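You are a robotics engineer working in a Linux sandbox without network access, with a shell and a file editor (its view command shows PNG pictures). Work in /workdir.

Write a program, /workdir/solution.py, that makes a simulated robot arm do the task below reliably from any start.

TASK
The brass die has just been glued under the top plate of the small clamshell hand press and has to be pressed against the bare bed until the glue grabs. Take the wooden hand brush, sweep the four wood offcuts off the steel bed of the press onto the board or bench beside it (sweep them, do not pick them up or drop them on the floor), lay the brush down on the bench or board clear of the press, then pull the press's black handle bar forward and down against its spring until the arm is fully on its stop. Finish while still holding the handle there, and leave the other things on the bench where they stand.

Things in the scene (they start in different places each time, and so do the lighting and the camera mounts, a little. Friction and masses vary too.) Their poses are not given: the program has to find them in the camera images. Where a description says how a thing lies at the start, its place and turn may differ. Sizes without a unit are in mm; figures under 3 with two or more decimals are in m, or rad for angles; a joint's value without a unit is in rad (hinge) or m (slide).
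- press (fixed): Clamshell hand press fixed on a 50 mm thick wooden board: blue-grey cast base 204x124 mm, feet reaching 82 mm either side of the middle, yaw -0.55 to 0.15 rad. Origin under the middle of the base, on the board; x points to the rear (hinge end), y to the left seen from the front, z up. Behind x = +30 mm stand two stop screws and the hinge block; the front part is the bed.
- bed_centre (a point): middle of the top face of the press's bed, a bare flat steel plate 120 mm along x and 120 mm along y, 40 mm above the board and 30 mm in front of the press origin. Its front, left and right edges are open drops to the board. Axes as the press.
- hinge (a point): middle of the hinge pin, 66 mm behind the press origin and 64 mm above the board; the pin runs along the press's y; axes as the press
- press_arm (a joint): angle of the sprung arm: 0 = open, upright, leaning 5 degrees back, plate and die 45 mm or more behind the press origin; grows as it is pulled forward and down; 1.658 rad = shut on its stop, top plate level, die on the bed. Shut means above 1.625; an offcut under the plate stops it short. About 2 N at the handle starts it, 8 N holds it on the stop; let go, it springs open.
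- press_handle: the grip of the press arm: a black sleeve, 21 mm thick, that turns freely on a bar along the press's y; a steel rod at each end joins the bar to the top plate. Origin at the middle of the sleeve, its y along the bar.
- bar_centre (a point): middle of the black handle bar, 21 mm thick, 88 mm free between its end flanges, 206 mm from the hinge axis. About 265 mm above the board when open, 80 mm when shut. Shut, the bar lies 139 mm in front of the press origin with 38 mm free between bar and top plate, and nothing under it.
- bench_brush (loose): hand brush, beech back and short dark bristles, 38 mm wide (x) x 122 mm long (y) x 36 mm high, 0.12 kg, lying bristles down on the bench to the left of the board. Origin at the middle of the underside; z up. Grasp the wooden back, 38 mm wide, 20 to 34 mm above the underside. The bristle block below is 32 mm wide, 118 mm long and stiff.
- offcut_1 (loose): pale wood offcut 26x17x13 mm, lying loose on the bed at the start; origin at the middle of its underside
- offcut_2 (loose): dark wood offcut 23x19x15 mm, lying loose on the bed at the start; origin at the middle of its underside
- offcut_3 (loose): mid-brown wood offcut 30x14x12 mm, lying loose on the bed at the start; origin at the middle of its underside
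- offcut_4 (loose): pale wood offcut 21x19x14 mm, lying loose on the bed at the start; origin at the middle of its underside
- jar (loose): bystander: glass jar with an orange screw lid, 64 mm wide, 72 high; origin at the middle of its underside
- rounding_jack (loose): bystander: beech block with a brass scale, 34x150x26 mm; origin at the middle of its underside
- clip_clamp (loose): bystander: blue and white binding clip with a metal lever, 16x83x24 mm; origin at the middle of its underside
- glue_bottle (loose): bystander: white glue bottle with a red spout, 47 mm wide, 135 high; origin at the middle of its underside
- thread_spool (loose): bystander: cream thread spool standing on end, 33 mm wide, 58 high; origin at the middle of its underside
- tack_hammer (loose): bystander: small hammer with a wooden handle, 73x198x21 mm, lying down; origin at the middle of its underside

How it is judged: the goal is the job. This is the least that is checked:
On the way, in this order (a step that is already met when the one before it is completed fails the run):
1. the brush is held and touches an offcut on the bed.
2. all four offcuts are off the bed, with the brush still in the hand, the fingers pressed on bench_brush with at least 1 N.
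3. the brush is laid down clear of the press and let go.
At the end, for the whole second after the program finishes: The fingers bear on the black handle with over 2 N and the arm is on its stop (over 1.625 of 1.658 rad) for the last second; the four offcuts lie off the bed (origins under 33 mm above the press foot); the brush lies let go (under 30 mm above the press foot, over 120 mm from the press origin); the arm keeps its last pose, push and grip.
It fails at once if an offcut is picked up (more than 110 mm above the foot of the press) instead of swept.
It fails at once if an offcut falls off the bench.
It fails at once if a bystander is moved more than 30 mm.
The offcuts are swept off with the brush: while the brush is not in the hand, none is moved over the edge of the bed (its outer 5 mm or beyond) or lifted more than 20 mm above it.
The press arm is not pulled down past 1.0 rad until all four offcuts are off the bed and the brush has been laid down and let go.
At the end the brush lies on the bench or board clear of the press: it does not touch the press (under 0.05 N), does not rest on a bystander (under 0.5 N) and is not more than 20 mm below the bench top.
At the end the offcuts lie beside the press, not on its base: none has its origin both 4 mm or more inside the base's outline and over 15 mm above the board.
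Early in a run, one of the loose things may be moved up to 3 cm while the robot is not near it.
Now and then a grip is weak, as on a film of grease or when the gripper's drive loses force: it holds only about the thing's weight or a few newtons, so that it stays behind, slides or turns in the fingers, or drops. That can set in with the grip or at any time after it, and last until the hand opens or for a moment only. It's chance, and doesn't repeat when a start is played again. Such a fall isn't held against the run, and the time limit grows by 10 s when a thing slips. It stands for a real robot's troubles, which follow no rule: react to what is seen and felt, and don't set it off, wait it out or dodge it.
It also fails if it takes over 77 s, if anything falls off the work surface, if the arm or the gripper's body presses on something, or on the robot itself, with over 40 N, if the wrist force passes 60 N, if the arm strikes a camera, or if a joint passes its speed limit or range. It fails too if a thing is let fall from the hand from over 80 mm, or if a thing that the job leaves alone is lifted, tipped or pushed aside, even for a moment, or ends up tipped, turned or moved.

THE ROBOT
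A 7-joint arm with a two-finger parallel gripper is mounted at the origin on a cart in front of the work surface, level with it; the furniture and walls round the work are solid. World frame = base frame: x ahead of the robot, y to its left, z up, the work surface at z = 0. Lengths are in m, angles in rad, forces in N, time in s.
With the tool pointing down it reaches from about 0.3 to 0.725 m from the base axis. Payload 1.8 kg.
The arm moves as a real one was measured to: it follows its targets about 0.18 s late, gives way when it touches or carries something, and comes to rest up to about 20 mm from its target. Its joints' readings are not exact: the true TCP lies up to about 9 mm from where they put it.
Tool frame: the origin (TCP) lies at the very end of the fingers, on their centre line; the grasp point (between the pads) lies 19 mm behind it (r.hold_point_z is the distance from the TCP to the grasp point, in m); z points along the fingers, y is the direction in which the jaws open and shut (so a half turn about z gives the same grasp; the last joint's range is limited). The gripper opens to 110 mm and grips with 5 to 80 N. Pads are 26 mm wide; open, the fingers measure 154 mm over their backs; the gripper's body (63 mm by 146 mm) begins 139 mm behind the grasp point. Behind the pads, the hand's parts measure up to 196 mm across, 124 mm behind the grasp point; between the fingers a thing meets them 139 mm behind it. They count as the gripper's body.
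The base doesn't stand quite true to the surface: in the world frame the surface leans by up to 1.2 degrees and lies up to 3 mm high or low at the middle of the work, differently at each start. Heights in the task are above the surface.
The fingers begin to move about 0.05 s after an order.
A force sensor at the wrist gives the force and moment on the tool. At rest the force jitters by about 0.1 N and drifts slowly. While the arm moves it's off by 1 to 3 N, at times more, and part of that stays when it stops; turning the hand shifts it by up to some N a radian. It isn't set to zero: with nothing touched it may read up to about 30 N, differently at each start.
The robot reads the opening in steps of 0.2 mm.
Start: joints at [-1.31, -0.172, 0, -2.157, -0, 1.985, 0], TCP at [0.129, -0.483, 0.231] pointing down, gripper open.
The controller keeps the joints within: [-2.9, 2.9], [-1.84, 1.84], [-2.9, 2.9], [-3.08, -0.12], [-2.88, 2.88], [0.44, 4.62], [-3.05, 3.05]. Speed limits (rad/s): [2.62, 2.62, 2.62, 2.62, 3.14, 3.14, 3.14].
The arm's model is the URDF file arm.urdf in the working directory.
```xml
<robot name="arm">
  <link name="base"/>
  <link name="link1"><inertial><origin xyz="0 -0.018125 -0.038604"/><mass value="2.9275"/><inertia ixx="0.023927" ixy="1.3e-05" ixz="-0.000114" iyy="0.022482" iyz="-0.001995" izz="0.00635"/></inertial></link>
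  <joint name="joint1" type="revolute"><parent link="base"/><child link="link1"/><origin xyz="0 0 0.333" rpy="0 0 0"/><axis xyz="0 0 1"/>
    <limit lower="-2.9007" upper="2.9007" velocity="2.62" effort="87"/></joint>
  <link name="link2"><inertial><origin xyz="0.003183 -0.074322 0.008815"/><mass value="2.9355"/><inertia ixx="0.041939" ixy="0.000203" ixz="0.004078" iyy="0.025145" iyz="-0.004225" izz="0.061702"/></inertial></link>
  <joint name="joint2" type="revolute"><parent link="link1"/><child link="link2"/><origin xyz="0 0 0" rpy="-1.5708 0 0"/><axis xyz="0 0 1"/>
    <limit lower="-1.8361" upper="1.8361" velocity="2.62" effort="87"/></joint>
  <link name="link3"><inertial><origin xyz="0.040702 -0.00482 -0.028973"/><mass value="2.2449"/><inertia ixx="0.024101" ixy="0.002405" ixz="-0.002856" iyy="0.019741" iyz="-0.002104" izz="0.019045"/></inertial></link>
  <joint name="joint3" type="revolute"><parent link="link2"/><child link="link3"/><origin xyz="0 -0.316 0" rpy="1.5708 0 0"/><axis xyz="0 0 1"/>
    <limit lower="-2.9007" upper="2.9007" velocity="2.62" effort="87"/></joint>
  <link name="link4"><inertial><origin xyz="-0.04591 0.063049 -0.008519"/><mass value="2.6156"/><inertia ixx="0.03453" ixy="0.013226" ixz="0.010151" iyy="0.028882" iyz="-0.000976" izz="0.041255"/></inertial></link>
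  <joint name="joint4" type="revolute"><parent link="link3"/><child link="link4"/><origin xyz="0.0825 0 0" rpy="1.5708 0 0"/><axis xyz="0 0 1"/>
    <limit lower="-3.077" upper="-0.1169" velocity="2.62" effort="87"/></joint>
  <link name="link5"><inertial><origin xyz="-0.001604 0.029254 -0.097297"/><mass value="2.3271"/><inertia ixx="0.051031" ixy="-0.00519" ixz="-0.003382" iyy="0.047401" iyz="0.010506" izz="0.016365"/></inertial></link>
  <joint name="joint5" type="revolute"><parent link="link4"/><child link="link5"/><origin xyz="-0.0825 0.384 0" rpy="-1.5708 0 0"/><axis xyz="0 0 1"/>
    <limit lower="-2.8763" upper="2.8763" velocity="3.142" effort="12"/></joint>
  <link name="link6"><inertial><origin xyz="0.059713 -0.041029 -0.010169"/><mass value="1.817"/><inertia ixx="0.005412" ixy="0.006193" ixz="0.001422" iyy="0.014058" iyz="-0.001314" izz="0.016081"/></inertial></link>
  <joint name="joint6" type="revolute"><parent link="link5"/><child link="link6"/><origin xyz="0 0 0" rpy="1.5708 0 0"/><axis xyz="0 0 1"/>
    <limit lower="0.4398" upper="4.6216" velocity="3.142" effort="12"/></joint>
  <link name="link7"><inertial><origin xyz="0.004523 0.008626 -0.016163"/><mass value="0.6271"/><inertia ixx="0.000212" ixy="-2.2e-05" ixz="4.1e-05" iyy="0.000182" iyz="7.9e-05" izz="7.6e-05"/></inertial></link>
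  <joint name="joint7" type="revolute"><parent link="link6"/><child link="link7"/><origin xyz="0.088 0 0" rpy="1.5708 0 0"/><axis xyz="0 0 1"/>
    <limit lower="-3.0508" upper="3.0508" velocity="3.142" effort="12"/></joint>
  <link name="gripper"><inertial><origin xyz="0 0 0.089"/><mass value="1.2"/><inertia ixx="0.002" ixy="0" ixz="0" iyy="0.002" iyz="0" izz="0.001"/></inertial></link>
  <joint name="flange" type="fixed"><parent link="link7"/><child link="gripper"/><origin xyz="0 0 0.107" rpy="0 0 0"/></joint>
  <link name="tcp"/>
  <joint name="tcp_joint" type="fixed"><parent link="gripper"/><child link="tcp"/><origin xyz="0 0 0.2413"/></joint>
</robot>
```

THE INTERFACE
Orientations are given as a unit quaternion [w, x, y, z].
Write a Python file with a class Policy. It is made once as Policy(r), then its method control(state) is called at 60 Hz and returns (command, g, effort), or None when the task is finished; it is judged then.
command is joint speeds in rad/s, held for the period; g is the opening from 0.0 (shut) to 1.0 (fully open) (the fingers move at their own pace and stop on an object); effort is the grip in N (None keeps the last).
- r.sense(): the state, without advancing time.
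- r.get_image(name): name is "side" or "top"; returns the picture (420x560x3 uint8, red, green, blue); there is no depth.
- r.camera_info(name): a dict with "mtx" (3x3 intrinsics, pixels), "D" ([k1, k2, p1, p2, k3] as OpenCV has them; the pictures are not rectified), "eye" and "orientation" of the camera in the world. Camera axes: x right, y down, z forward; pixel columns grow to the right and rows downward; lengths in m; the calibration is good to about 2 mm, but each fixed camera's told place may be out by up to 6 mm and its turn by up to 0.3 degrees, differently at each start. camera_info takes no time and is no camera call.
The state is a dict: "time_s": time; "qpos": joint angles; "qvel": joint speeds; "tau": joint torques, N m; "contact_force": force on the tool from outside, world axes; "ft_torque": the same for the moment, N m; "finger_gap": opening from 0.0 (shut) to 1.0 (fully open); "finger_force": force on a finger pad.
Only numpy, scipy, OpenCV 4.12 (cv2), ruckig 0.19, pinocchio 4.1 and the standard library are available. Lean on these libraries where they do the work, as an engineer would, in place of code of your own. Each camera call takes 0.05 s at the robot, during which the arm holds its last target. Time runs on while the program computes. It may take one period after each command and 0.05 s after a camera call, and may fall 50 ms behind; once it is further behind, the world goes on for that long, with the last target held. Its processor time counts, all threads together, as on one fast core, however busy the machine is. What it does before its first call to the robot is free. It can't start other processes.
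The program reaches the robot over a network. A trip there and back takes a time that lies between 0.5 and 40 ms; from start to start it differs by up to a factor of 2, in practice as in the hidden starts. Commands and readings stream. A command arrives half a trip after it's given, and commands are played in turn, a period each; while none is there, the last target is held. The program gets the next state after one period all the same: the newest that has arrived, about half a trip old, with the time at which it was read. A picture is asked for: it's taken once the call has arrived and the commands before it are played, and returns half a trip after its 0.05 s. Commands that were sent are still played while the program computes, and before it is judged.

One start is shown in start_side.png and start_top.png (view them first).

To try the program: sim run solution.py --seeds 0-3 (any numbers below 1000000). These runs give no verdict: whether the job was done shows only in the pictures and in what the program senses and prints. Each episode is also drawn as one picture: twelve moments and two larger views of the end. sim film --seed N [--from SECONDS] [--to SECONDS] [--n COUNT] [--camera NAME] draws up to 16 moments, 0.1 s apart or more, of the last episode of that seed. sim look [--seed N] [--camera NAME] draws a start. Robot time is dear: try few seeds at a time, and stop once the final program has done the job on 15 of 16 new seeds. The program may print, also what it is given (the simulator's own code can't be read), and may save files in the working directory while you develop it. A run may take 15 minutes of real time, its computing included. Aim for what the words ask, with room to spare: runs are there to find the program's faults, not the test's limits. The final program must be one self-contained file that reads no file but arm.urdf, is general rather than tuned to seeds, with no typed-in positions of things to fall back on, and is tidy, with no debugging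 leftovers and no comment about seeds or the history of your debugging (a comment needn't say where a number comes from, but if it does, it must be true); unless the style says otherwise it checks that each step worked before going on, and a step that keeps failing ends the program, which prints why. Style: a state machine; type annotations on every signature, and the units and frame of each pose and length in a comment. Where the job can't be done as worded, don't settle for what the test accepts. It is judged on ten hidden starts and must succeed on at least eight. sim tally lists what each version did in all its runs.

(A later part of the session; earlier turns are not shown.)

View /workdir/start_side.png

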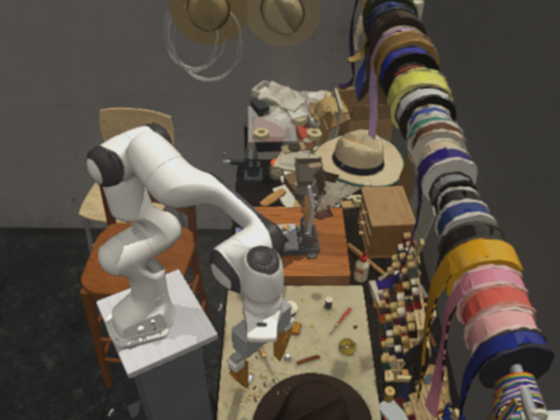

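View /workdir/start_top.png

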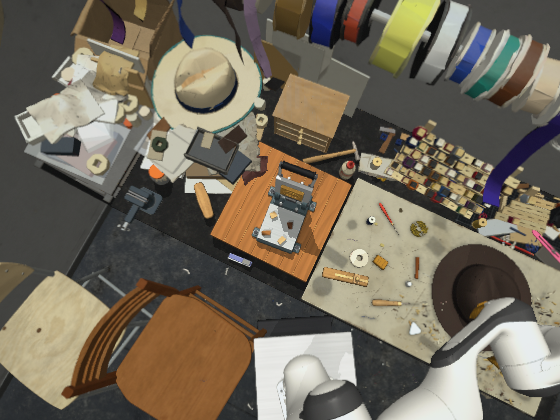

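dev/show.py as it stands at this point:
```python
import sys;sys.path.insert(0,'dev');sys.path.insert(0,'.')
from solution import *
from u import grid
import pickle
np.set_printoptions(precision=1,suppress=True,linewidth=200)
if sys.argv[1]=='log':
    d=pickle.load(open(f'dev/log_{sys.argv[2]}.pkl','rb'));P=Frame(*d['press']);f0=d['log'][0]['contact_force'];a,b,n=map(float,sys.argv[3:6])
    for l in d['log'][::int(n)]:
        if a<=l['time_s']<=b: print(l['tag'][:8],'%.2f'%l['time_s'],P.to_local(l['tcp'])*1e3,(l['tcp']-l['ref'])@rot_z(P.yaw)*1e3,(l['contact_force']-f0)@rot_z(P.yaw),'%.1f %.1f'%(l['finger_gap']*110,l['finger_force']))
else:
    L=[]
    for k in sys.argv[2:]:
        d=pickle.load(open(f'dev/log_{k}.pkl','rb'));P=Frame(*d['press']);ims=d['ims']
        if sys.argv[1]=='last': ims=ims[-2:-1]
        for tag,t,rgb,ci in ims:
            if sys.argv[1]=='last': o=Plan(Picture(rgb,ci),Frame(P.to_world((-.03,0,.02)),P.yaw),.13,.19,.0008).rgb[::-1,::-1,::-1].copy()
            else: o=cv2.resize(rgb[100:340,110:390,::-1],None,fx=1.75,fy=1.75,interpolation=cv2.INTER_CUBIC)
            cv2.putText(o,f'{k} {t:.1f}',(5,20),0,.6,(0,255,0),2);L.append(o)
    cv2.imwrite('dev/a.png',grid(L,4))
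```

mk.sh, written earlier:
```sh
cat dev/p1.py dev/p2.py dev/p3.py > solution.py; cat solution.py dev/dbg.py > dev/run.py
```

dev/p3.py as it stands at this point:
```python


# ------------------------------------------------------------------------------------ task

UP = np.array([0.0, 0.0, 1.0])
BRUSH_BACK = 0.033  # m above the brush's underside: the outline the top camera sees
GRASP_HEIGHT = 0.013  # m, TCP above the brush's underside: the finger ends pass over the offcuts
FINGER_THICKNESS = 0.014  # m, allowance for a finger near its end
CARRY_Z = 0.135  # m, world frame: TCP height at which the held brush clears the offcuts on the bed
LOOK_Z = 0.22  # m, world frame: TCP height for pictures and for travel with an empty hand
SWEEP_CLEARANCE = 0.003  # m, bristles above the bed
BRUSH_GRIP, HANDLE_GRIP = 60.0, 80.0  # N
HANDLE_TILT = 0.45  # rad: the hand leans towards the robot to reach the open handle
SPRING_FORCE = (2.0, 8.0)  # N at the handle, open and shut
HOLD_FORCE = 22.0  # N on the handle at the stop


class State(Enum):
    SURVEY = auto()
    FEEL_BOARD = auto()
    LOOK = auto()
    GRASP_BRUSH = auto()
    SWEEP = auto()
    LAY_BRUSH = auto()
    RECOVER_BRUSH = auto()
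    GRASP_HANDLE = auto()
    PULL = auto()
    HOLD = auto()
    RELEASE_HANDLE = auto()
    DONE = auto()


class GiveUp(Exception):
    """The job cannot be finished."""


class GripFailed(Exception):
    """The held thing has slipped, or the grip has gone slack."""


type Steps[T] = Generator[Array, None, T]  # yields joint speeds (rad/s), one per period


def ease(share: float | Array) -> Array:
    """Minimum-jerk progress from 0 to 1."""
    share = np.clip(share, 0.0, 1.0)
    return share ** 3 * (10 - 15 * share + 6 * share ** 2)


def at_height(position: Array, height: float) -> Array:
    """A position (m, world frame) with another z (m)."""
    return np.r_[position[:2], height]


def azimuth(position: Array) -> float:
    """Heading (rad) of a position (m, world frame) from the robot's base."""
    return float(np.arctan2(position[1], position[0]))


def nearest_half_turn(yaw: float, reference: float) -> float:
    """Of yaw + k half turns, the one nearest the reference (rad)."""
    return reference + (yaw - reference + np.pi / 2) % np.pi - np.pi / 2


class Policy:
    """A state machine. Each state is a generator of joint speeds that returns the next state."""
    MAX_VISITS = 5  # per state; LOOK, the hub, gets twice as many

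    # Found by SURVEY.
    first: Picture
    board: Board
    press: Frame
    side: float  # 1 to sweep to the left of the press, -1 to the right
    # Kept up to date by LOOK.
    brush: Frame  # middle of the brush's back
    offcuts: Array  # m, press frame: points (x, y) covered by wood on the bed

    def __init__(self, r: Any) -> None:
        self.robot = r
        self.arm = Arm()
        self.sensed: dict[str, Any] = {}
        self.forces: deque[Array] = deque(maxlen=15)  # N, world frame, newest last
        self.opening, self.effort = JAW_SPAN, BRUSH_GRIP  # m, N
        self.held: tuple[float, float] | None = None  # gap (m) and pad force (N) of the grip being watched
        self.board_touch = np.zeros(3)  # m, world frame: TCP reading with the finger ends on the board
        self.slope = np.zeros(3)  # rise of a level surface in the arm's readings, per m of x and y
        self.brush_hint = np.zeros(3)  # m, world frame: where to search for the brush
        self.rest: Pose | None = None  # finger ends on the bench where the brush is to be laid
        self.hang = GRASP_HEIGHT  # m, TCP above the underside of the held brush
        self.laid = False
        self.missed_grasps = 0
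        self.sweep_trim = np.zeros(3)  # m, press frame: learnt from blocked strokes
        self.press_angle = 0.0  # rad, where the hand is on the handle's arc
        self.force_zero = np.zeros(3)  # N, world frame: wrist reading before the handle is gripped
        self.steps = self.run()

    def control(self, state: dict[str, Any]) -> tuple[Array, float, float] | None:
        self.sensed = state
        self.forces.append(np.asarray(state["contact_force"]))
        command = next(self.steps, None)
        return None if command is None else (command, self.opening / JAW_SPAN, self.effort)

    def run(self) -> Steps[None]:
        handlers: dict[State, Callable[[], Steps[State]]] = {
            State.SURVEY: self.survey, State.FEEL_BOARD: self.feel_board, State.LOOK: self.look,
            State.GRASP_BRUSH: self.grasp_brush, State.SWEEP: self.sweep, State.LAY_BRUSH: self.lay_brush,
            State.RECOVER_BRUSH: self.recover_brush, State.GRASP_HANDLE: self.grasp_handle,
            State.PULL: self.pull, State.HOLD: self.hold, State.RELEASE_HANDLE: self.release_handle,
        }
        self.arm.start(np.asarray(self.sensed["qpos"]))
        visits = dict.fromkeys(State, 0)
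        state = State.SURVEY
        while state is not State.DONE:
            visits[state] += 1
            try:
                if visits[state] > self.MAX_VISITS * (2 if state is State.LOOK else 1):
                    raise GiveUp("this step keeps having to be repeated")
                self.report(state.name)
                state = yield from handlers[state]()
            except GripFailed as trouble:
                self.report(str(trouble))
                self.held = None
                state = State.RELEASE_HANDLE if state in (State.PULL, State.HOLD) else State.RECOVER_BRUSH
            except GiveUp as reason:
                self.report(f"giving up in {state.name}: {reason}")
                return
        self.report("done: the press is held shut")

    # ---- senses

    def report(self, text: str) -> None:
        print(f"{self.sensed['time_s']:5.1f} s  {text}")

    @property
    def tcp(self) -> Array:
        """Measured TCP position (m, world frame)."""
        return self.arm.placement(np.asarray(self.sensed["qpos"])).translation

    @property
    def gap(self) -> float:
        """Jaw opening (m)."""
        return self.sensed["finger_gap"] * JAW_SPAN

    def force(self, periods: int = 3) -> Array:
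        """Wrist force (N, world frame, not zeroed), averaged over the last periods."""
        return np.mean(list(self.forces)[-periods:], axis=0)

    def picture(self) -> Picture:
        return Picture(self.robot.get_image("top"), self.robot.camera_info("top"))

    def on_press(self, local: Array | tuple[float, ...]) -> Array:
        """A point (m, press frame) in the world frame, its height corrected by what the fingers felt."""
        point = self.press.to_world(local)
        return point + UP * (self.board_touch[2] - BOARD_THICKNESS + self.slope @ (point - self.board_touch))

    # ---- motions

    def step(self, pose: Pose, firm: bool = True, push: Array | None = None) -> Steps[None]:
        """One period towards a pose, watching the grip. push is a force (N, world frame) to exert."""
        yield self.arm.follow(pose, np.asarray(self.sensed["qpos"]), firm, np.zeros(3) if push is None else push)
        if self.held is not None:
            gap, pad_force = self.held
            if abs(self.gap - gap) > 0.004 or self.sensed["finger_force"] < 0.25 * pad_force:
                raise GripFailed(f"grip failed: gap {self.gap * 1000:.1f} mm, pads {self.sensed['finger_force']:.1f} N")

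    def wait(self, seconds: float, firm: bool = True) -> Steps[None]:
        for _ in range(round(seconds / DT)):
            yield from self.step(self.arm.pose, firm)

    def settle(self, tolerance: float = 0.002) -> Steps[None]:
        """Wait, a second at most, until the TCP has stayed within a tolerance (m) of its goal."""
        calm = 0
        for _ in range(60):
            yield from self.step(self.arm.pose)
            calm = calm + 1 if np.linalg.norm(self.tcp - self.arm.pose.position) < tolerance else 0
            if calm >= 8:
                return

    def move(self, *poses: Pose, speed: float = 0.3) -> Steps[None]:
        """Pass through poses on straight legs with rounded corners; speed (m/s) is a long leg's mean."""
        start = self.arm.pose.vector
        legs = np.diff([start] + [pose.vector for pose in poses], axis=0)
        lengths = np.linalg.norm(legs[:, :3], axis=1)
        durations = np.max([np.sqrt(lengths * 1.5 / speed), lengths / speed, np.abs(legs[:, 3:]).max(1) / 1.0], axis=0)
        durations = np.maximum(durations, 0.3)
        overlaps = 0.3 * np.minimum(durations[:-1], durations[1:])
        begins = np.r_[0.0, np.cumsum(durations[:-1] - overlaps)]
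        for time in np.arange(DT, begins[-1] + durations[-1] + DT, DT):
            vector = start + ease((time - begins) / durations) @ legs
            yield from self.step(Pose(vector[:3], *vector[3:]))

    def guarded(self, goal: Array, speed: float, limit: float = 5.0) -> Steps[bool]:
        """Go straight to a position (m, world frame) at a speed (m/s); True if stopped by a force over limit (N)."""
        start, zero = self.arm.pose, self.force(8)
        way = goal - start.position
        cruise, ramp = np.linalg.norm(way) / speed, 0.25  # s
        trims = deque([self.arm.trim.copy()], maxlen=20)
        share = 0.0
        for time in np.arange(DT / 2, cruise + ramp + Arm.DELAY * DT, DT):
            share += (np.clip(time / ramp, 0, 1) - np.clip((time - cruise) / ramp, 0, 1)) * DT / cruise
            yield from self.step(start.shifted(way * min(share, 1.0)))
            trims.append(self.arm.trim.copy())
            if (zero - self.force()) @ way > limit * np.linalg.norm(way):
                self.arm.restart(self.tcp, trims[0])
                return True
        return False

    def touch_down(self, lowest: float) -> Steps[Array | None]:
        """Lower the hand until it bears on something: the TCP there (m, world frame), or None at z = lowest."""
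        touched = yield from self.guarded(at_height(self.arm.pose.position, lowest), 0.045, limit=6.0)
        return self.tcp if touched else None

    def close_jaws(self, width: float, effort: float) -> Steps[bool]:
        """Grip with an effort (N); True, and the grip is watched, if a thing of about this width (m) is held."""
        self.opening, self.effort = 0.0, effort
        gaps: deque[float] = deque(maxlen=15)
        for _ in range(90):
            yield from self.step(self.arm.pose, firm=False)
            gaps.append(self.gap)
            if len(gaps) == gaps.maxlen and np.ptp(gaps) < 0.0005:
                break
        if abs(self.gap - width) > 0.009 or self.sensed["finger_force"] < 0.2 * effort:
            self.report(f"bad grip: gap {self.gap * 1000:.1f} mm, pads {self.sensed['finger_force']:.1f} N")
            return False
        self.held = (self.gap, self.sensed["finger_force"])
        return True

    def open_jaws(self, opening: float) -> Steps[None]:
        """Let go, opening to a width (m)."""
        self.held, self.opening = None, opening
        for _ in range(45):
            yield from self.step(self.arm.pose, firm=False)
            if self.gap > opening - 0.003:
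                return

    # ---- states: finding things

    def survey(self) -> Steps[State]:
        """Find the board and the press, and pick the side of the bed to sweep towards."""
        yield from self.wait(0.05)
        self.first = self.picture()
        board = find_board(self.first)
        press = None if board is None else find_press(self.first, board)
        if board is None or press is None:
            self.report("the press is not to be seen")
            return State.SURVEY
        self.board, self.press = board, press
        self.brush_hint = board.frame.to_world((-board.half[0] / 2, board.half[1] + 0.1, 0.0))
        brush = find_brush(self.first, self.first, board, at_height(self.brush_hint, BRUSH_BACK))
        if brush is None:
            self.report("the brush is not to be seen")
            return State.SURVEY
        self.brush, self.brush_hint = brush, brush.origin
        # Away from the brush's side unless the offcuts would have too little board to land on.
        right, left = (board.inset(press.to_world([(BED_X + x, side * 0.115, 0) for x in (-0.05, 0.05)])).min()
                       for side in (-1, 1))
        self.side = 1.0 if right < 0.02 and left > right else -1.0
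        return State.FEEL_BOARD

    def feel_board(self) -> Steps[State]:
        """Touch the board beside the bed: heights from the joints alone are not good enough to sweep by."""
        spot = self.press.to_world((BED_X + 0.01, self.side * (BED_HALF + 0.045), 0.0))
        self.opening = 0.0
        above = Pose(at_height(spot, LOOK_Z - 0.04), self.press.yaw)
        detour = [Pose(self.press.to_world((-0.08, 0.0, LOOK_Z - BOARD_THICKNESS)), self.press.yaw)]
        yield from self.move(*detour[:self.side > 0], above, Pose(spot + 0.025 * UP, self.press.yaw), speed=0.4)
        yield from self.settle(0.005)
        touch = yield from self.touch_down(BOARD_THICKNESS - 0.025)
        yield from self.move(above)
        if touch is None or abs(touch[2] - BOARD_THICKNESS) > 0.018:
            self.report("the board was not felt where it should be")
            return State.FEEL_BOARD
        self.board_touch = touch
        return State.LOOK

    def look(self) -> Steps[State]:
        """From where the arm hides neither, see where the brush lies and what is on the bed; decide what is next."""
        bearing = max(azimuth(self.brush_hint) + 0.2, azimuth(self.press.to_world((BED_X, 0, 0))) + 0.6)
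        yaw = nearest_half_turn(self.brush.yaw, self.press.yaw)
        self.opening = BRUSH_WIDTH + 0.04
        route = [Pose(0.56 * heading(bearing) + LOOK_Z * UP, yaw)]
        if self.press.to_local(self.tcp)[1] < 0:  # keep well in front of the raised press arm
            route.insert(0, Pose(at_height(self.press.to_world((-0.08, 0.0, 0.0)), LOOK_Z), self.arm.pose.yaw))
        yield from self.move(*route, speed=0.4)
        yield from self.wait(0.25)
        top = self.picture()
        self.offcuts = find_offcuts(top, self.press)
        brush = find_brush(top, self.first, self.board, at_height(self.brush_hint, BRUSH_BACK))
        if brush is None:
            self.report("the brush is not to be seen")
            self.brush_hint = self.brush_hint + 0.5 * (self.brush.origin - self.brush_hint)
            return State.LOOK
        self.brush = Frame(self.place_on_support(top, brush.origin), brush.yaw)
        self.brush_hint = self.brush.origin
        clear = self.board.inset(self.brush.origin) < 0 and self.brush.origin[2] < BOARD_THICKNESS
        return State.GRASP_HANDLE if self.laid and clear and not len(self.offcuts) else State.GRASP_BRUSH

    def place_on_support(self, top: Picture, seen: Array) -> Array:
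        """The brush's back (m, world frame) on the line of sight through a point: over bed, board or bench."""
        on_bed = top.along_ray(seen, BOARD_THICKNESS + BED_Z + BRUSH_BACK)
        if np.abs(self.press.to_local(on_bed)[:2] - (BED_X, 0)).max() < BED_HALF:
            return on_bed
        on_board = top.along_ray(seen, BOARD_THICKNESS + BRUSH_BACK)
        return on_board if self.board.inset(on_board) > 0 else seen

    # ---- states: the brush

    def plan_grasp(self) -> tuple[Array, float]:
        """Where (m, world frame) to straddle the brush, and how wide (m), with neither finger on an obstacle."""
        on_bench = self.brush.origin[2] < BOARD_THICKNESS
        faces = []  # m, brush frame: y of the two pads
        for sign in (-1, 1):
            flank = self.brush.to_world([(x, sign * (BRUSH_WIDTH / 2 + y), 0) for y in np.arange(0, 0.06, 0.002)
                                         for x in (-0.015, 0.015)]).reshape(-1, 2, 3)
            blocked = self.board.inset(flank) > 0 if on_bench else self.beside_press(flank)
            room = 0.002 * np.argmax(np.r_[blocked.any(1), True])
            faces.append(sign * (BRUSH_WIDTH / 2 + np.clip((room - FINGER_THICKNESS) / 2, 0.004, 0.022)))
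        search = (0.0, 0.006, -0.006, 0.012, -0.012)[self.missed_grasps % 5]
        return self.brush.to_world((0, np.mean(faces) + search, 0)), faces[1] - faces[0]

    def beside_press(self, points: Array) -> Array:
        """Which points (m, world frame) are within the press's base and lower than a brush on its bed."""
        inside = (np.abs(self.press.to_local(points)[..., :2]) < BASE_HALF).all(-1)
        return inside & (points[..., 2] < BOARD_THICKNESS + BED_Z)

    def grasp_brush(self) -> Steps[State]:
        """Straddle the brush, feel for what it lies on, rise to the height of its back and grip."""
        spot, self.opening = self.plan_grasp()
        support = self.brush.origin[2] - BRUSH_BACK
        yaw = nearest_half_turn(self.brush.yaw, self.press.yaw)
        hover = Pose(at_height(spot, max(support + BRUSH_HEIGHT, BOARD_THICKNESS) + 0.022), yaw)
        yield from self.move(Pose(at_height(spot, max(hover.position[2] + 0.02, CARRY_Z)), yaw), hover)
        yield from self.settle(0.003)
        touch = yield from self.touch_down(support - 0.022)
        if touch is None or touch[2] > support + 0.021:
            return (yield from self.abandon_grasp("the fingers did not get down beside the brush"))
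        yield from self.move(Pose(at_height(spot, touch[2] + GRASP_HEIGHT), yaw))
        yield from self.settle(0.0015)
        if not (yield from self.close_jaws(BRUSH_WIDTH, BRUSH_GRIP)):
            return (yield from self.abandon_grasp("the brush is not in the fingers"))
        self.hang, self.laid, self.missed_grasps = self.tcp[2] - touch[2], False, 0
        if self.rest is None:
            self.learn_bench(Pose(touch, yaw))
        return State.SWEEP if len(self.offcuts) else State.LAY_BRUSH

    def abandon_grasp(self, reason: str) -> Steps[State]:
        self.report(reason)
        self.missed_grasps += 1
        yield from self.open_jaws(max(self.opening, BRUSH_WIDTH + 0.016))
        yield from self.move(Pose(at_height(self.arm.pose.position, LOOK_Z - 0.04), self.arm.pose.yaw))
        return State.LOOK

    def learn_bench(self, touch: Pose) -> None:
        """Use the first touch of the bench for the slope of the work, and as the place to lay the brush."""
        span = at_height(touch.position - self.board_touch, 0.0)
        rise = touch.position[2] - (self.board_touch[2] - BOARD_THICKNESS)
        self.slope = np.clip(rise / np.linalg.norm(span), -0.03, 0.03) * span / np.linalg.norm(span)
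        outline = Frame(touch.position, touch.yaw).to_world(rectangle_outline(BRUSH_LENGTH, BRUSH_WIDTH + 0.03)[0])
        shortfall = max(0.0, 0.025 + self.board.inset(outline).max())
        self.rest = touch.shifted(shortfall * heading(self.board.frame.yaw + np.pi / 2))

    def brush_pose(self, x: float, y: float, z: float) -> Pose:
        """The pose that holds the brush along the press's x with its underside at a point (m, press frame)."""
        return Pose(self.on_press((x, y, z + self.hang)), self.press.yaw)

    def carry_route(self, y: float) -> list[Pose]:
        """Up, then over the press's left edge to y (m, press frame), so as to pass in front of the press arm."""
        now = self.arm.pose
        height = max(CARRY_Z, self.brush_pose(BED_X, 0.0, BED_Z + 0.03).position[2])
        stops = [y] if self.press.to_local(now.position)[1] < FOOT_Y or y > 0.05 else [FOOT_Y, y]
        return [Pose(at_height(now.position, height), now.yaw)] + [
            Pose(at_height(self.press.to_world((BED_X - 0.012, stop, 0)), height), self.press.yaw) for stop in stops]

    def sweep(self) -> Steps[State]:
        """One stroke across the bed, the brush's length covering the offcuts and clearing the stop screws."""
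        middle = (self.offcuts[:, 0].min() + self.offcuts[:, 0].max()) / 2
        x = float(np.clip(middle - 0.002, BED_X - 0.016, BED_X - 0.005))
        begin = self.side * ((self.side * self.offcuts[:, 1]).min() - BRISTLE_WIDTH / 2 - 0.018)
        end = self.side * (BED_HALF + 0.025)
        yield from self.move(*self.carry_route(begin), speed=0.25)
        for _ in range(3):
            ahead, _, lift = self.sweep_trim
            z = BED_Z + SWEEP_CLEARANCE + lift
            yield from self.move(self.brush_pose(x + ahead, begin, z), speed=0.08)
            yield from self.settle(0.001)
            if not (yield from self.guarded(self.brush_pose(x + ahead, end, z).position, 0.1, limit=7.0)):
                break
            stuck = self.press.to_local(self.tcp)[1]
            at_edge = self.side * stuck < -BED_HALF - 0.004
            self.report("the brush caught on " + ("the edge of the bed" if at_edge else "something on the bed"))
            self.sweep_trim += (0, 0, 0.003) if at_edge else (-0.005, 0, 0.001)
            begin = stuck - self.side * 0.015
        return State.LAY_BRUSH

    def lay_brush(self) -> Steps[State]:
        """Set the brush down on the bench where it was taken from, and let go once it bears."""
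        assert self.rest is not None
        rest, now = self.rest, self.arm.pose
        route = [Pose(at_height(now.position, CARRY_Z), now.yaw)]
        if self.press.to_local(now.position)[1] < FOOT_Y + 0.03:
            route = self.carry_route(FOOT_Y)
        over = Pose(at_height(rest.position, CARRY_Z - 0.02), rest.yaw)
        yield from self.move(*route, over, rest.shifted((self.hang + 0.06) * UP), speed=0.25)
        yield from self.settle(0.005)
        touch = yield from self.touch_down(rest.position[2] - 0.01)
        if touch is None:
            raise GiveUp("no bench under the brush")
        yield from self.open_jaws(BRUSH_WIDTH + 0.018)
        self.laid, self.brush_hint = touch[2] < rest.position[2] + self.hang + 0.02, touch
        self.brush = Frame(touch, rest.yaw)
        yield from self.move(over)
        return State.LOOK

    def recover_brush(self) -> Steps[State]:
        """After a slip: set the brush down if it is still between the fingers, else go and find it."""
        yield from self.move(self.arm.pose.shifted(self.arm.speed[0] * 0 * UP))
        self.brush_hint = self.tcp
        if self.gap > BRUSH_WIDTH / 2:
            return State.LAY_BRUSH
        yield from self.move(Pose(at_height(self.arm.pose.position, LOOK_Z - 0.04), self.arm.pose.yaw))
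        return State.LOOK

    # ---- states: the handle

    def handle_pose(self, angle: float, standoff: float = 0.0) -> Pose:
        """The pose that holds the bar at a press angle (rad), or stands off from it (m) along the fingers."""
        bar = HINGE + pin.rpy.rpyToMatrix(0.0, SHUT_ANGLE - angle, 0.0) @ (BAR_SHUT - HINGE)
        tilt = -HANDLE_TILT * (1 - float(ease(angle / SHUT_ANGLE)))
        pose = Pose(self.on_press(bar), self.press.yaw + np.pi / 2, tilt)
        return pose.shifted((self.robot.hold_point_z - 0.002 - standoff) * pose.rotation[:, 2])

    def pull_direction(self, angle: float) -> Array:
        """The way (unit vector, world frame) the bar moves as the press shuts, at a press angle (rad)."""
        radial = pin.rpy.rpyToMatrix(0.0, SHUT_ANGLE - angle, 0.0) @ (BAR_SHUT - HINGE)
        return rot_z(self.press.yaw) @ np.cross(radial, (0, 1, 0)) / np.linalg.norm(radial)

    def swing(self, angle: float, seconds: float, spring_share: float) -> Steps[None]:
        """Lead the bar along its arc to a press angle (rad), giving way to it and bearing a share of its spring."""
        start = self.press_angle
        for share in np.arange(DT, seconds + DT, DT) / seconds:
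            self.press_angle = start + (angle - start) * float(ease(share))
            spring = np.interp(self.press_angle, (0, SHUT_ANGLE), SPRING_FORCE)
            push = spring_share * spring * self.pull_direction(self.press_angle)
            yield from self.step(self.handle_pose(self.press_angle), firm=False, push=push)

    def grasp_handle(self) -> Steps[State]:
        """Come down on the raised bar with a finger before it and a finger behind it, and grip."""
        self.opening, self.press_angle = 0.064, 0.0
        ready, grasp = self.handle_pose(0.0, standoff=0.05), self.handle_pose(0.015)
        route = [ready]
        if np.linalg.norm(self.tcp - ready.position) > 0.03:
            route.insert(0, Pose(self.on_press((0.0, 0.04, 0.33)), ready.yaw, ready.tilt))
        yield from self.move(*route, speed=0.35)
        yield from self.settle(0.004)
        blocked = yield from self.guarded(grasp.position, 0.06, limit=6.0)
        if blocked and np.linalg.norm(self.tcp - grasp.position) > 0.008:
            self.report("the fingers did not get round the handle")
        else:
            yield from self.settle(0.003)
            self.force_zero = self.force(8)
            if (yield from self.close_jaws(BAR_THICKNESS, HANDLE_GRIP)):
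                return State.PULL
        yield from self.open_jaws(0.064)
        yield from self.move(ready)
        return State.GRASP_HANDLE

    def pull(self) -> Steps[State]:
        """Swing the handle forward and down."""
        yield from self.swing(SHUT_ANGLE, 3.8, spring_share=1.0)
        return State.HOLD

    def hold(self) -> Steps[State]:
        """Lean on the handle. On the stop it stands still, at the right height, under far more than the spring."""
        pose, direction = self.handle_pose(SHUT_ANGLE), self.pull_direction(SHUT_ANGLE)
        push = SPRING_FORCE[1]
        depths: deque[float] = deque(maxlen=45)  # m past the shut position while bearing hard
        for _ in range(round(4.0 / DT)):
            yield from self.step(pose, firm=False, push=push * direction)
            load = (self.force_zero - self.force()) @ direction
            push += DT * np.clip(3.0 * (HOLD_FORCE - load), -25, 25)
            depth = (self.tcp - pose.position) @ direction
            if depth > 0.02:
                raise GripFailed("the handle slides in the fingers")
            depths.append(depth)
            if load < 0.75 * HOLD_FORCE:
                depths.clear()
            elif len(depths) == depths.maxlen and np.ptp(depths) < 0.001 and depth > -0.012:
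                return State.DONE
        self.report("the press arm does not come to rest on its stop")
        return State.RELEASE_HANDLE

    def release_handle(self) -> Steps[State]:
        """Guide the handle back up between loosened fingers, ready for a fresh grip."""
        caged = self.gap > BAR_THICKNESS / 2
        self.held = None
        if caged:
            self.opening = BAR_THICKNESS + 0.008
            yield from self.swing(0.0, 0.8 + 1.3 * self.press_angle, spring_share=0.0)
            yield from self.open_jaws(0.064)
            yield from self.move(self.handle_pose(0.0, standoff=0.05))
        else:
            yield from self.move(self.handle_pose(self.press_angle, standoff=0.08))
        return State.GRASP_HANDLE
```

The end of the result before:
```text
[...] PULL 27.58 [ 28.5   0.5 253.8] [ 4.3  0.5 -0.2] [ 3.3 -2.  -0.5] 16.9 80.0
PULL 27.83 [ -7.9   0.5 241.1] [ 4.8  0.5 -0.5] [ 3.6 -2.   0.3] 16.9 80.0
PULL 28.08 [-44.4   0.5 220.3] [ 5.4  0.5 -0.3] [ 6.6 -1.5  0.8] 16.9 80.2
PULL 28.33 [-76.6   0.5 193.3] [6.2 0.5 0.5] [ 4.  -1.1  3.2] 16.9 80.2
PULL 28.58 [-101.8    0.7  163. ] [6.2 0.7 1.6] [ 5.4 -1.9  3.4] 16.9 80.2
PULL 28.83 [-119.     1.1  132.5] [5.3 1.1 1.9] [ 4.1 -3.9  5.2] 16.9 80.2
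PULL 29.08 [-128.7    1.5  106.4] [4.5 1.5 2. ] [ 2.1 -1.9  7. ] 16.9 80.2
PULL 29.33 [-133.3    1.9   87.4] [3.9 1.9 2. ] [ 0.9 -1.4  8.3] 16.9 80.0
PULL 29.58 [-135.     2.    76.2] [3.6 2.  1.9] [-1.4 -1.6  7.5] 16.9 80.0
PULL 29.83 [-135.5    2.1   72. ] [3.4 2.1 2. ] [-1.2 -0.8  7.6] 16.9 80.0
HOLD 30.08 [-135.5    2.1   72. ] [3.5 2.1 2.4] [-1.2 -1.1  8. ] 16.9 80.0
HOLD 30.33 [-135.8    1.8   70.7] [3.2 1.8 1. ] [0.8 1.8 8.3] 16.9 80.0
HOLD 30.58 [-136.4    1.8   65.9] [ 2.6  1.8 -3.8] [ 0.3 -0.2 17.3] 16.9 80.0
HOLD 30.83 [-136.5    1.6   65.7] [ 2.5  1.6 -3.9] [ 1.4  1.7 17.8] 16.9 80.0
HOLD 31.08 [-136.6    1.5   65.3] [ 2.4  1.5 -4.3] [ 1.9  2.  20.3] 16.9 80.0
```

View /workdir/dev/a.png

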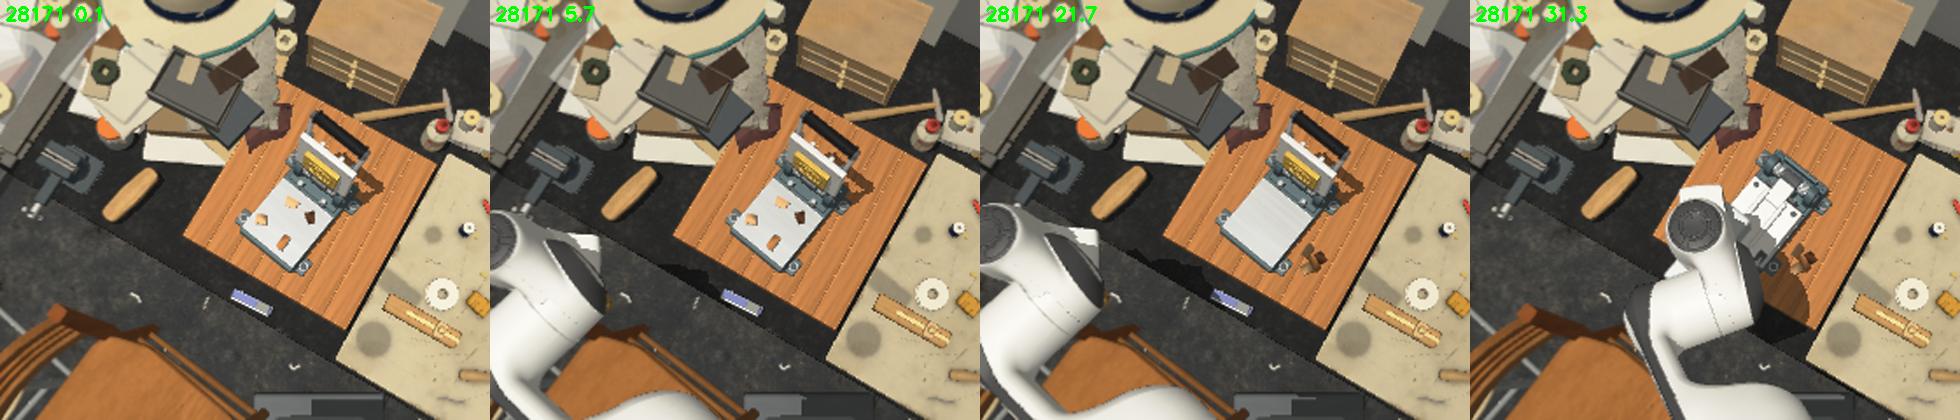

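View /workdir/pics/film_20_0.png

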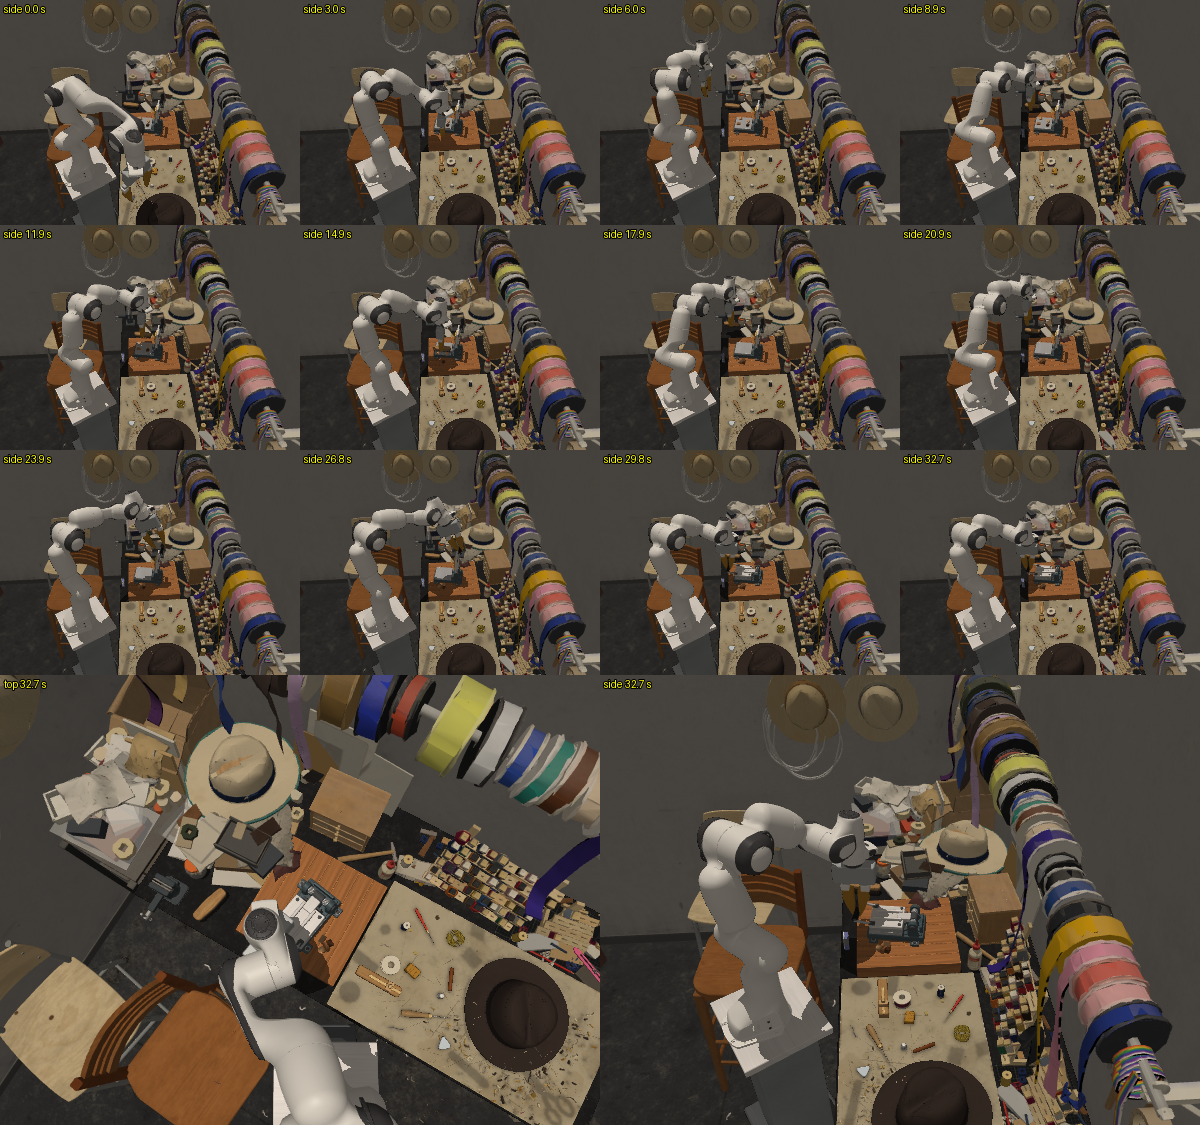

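```bash
cd /workdir; python3 - <<'E'
s=open('dev/p3.py').read()
def rep(a,b):
    global s
    assert s.count(a)==1,a
    s=s.replace(a,b)
rep("np.sqrt(lengths * 1.5 / speed)","np.sqrt(lengths * 2.6 / speed)")
rep("# gap (m) and pad force (N) of the grip being watched","# least gap (m) and pad force (N) of a sound grip")
rep("""            gap, pad_force = self.held
            if abs(self.gap - gap) > 0.004 or self.sensed["finger_force"] < 0.25 * pad_force:
""","""            least_gap, least_force = self.held
            self.doubts = self.doubts + 1 if self.gap < least_gap or self.sensed["finger_force"] < least_force else 0
            if self.doubts >= 4:
""")
rep("        self.board_touch = np.zeros(3)","        self.doubts = 0  # periods in a row that the grip has seemed unsound\n        self.board_touch = np.zeros(3)")
rep("""< 0.2 * effort:""","""< SOUND_GRIP * effort:""")
rep("self.held = (self.gap, self.sensed[\"finger_force\"])","self.held, self.doubts = (self.gap - 0.004, SOUND_GRIP * effort), 0")
rep("HANDLE_TILT =","SOUND_GRIP = 0.7  # least share of the ordered grip that the pads must feel\nHANDLE_TILT =")
rep("""        yield from self.move(self.arm.pose.shifted(self.arm.speed[0] * 0 * UP))
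        self.brush_hint = self.tcp
        if self.gap > BRUSH_WIDTH / 2:
            return State.LAY_BRUSH
""","""        self.brush_hint = self.tcp
        yield from self.wait(0.4)
        if self.gap > BRUSH_WIDTH / 2:
            self.held, self.doubts = (BRUSH_WIDTH / 2, 0.0), 0
            return State.LAY_BRUSH
""")
rep("""        brush = find_brush(top, self.first, self.board, at_height(self.brush_hint, BRUSH_BACK))
        if brush is None:
            self.report("the brush is not to be seen")
            self.brush_hint = self.brush_hint + 0.5 * (self.brush.origin - self.brush_hint)
            return State.LOOK
""","""        places = (self.brush_hint, self.brush.origin, self.board.frame.origin)
        sightings = (find_brush(top, self.first, self.board, at_height(place, BRUSH_BACK)) for place in places)
        brush = next(filter(None, sightings), None)
        if brush is None:
            self.report("the brush is not to be seen")
            return State.LOOK
""")
open('dev/p3.py','w').write(s)
E
sh dev/mk.sh; for s in 4 11 5 14; do sim run dev/run.py --seeds $s & done; wait; python3 dev/show.py all 30049 24706 25815 24374
```

View /workdir/dev/a.png

```text
seed 5: ran (34.92 s, 0.13 s of it while the program computed)
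  peaks (forces smoothed over 0.04 s; joint_speed as a share of its limit): {'wrist_N': 22.24, 'joint_speed': 0.64}
  printed:
    key 25815
      0.0 s  SURVEY
      0.1 s  FEEL_BOARD
      4.7 s  LOOK
      7.0 s  GRASP_BRUSH
     11.5 s  SWEEP
     16.8 s  LAY_BRUSH
     22.7 s  LOOK
     24.0 s  GRASP_HANDLE
     28.4 s  PULL
     32.2 s  HOLD
     33.5 s  done: the press is held shut
    side -1.0 touch [ 0.4408 -0.0083  0.0502] slope [0.0056 0.0195 0.    ] hang 0.0137 depth [ 0.0061 -0.0013 -0.0028] F [ 7.1  2.3 21. ] gap 0.0169 80.03637639514636
seed 14: ran (37.13 s, 0.14 s of it while the program computed)
  peaks (forces smoothed over 0.04 s; joint_speed as a share of its limit): {'wrist_N': 23.54, 'joint_speed': 0.62}
  printed:
    key 24374
      0.0 s  SURVEY
      0.1 s  FEEL_BOARD
      5.4 s  LOOK
      7.2 s  GRASP_BRUSH
     12.0 s  SWEEP
     19.2 s  LAY_BRUSH
     24.8 s  LOOK
     26.2 s  GRASP_HANDLE
     30.4 s  PULL
     34.2 s  HOLD
     35.7 s  done: the press is held shut
    side 1.0 touch [0.4928 0.1399 0.0515] slope [0.0005 0.0018 0.    ] hang 0.0135 depth [ 0.0069  0.0001 -0.0064] F [10.2  3.9 20.6] gap 0.0169 79.89574545325013
seed 4: ran (41.85 s, 0.28 s of it while the program computed)
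  peaks (forces smoothed over 0.04 s; joint_speed as a share of its limit): {'wrist_N': 22.88, 'joint_speed': 0.58}
  printed:
    key 30049
      0.0 s  SURVEY
      0.1 s  FEEL_BOARD
      4.7 s  LOOK
      7.0 s  GRASP_BRUSH
      9.9 s  the fingers did not get down beside the brush
     11.0 s  LOOK
     12.4 s  GRASP_BRUSH
     17.2 s  SWEEP
     23.5 s  LAY_BRUSH
     29.4 s  LOOK
     30.9 s  GRASP_HANDLE
     35.1 s  PULL
     38.9 s  HOLD
     40.4 s  done: the press is held shut
    side -1.0 touch [0.5254 0.0239 0.0562] slope [-0.0003 -0.002  -0.    ] hang 0.0129 depth [ 0.0074 -0.0077 -0.0012] F [ 5.8 -0.9 21.5] gap 0.0169 80.25410469184862
seed 11: ran (46.53 s, 0.23 s of it while the program computed)
  peaks (forces smoothed over 0.04 s; joint_speed as a share of its limit): {'wrist_N': 22.71, 'joint_speed': 0.6}
  printed:
    key 24706
      0.0 s  SURVEY
      0.1 s  FEEL_BOARD
      4.9 s  LOOK
      7.2 s  GRASP_BRUSH
     12.3 s  bad grip: gap 37.1 mm, pads 5.4 N
     12.3 s  the brush is not in the fingers
     13.7 s  LOOK
     15.2 s  GRASP_BRUSH
     20.9 s  SWEEP
     24.5 s  the brush caught on the edge of the bed
     28.4 s  LAY_BRUSH
     34.1 s  LOOK
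     35.6 s  GRASP_HANDLE
     39.8 s  PULL
     43.6 s  HOLD
     45.0 s  done: the press is held shut
    side -1.0 touch [0.4695 0.0478 0.0491] slope [0.0091 0.0286 0.    ] hang 0.0139 depth [ 0.0087 -0.0065 -0.009 ] F [ 7.8 -0.2 20.6] gap 0.0135 80.01158535582363
seed 14 drawn, picture: /workdir/pics/film_24_14.png
1 run
seed 5 drawn, picture: /workdir/pics/film_21_5.png
1 run
seed 11 drawn, picture: /workdir/pics/film_22_11.png
1 run
seed 4 drawn, picture: /workdir/pics/film_23_4.png
1 run
```

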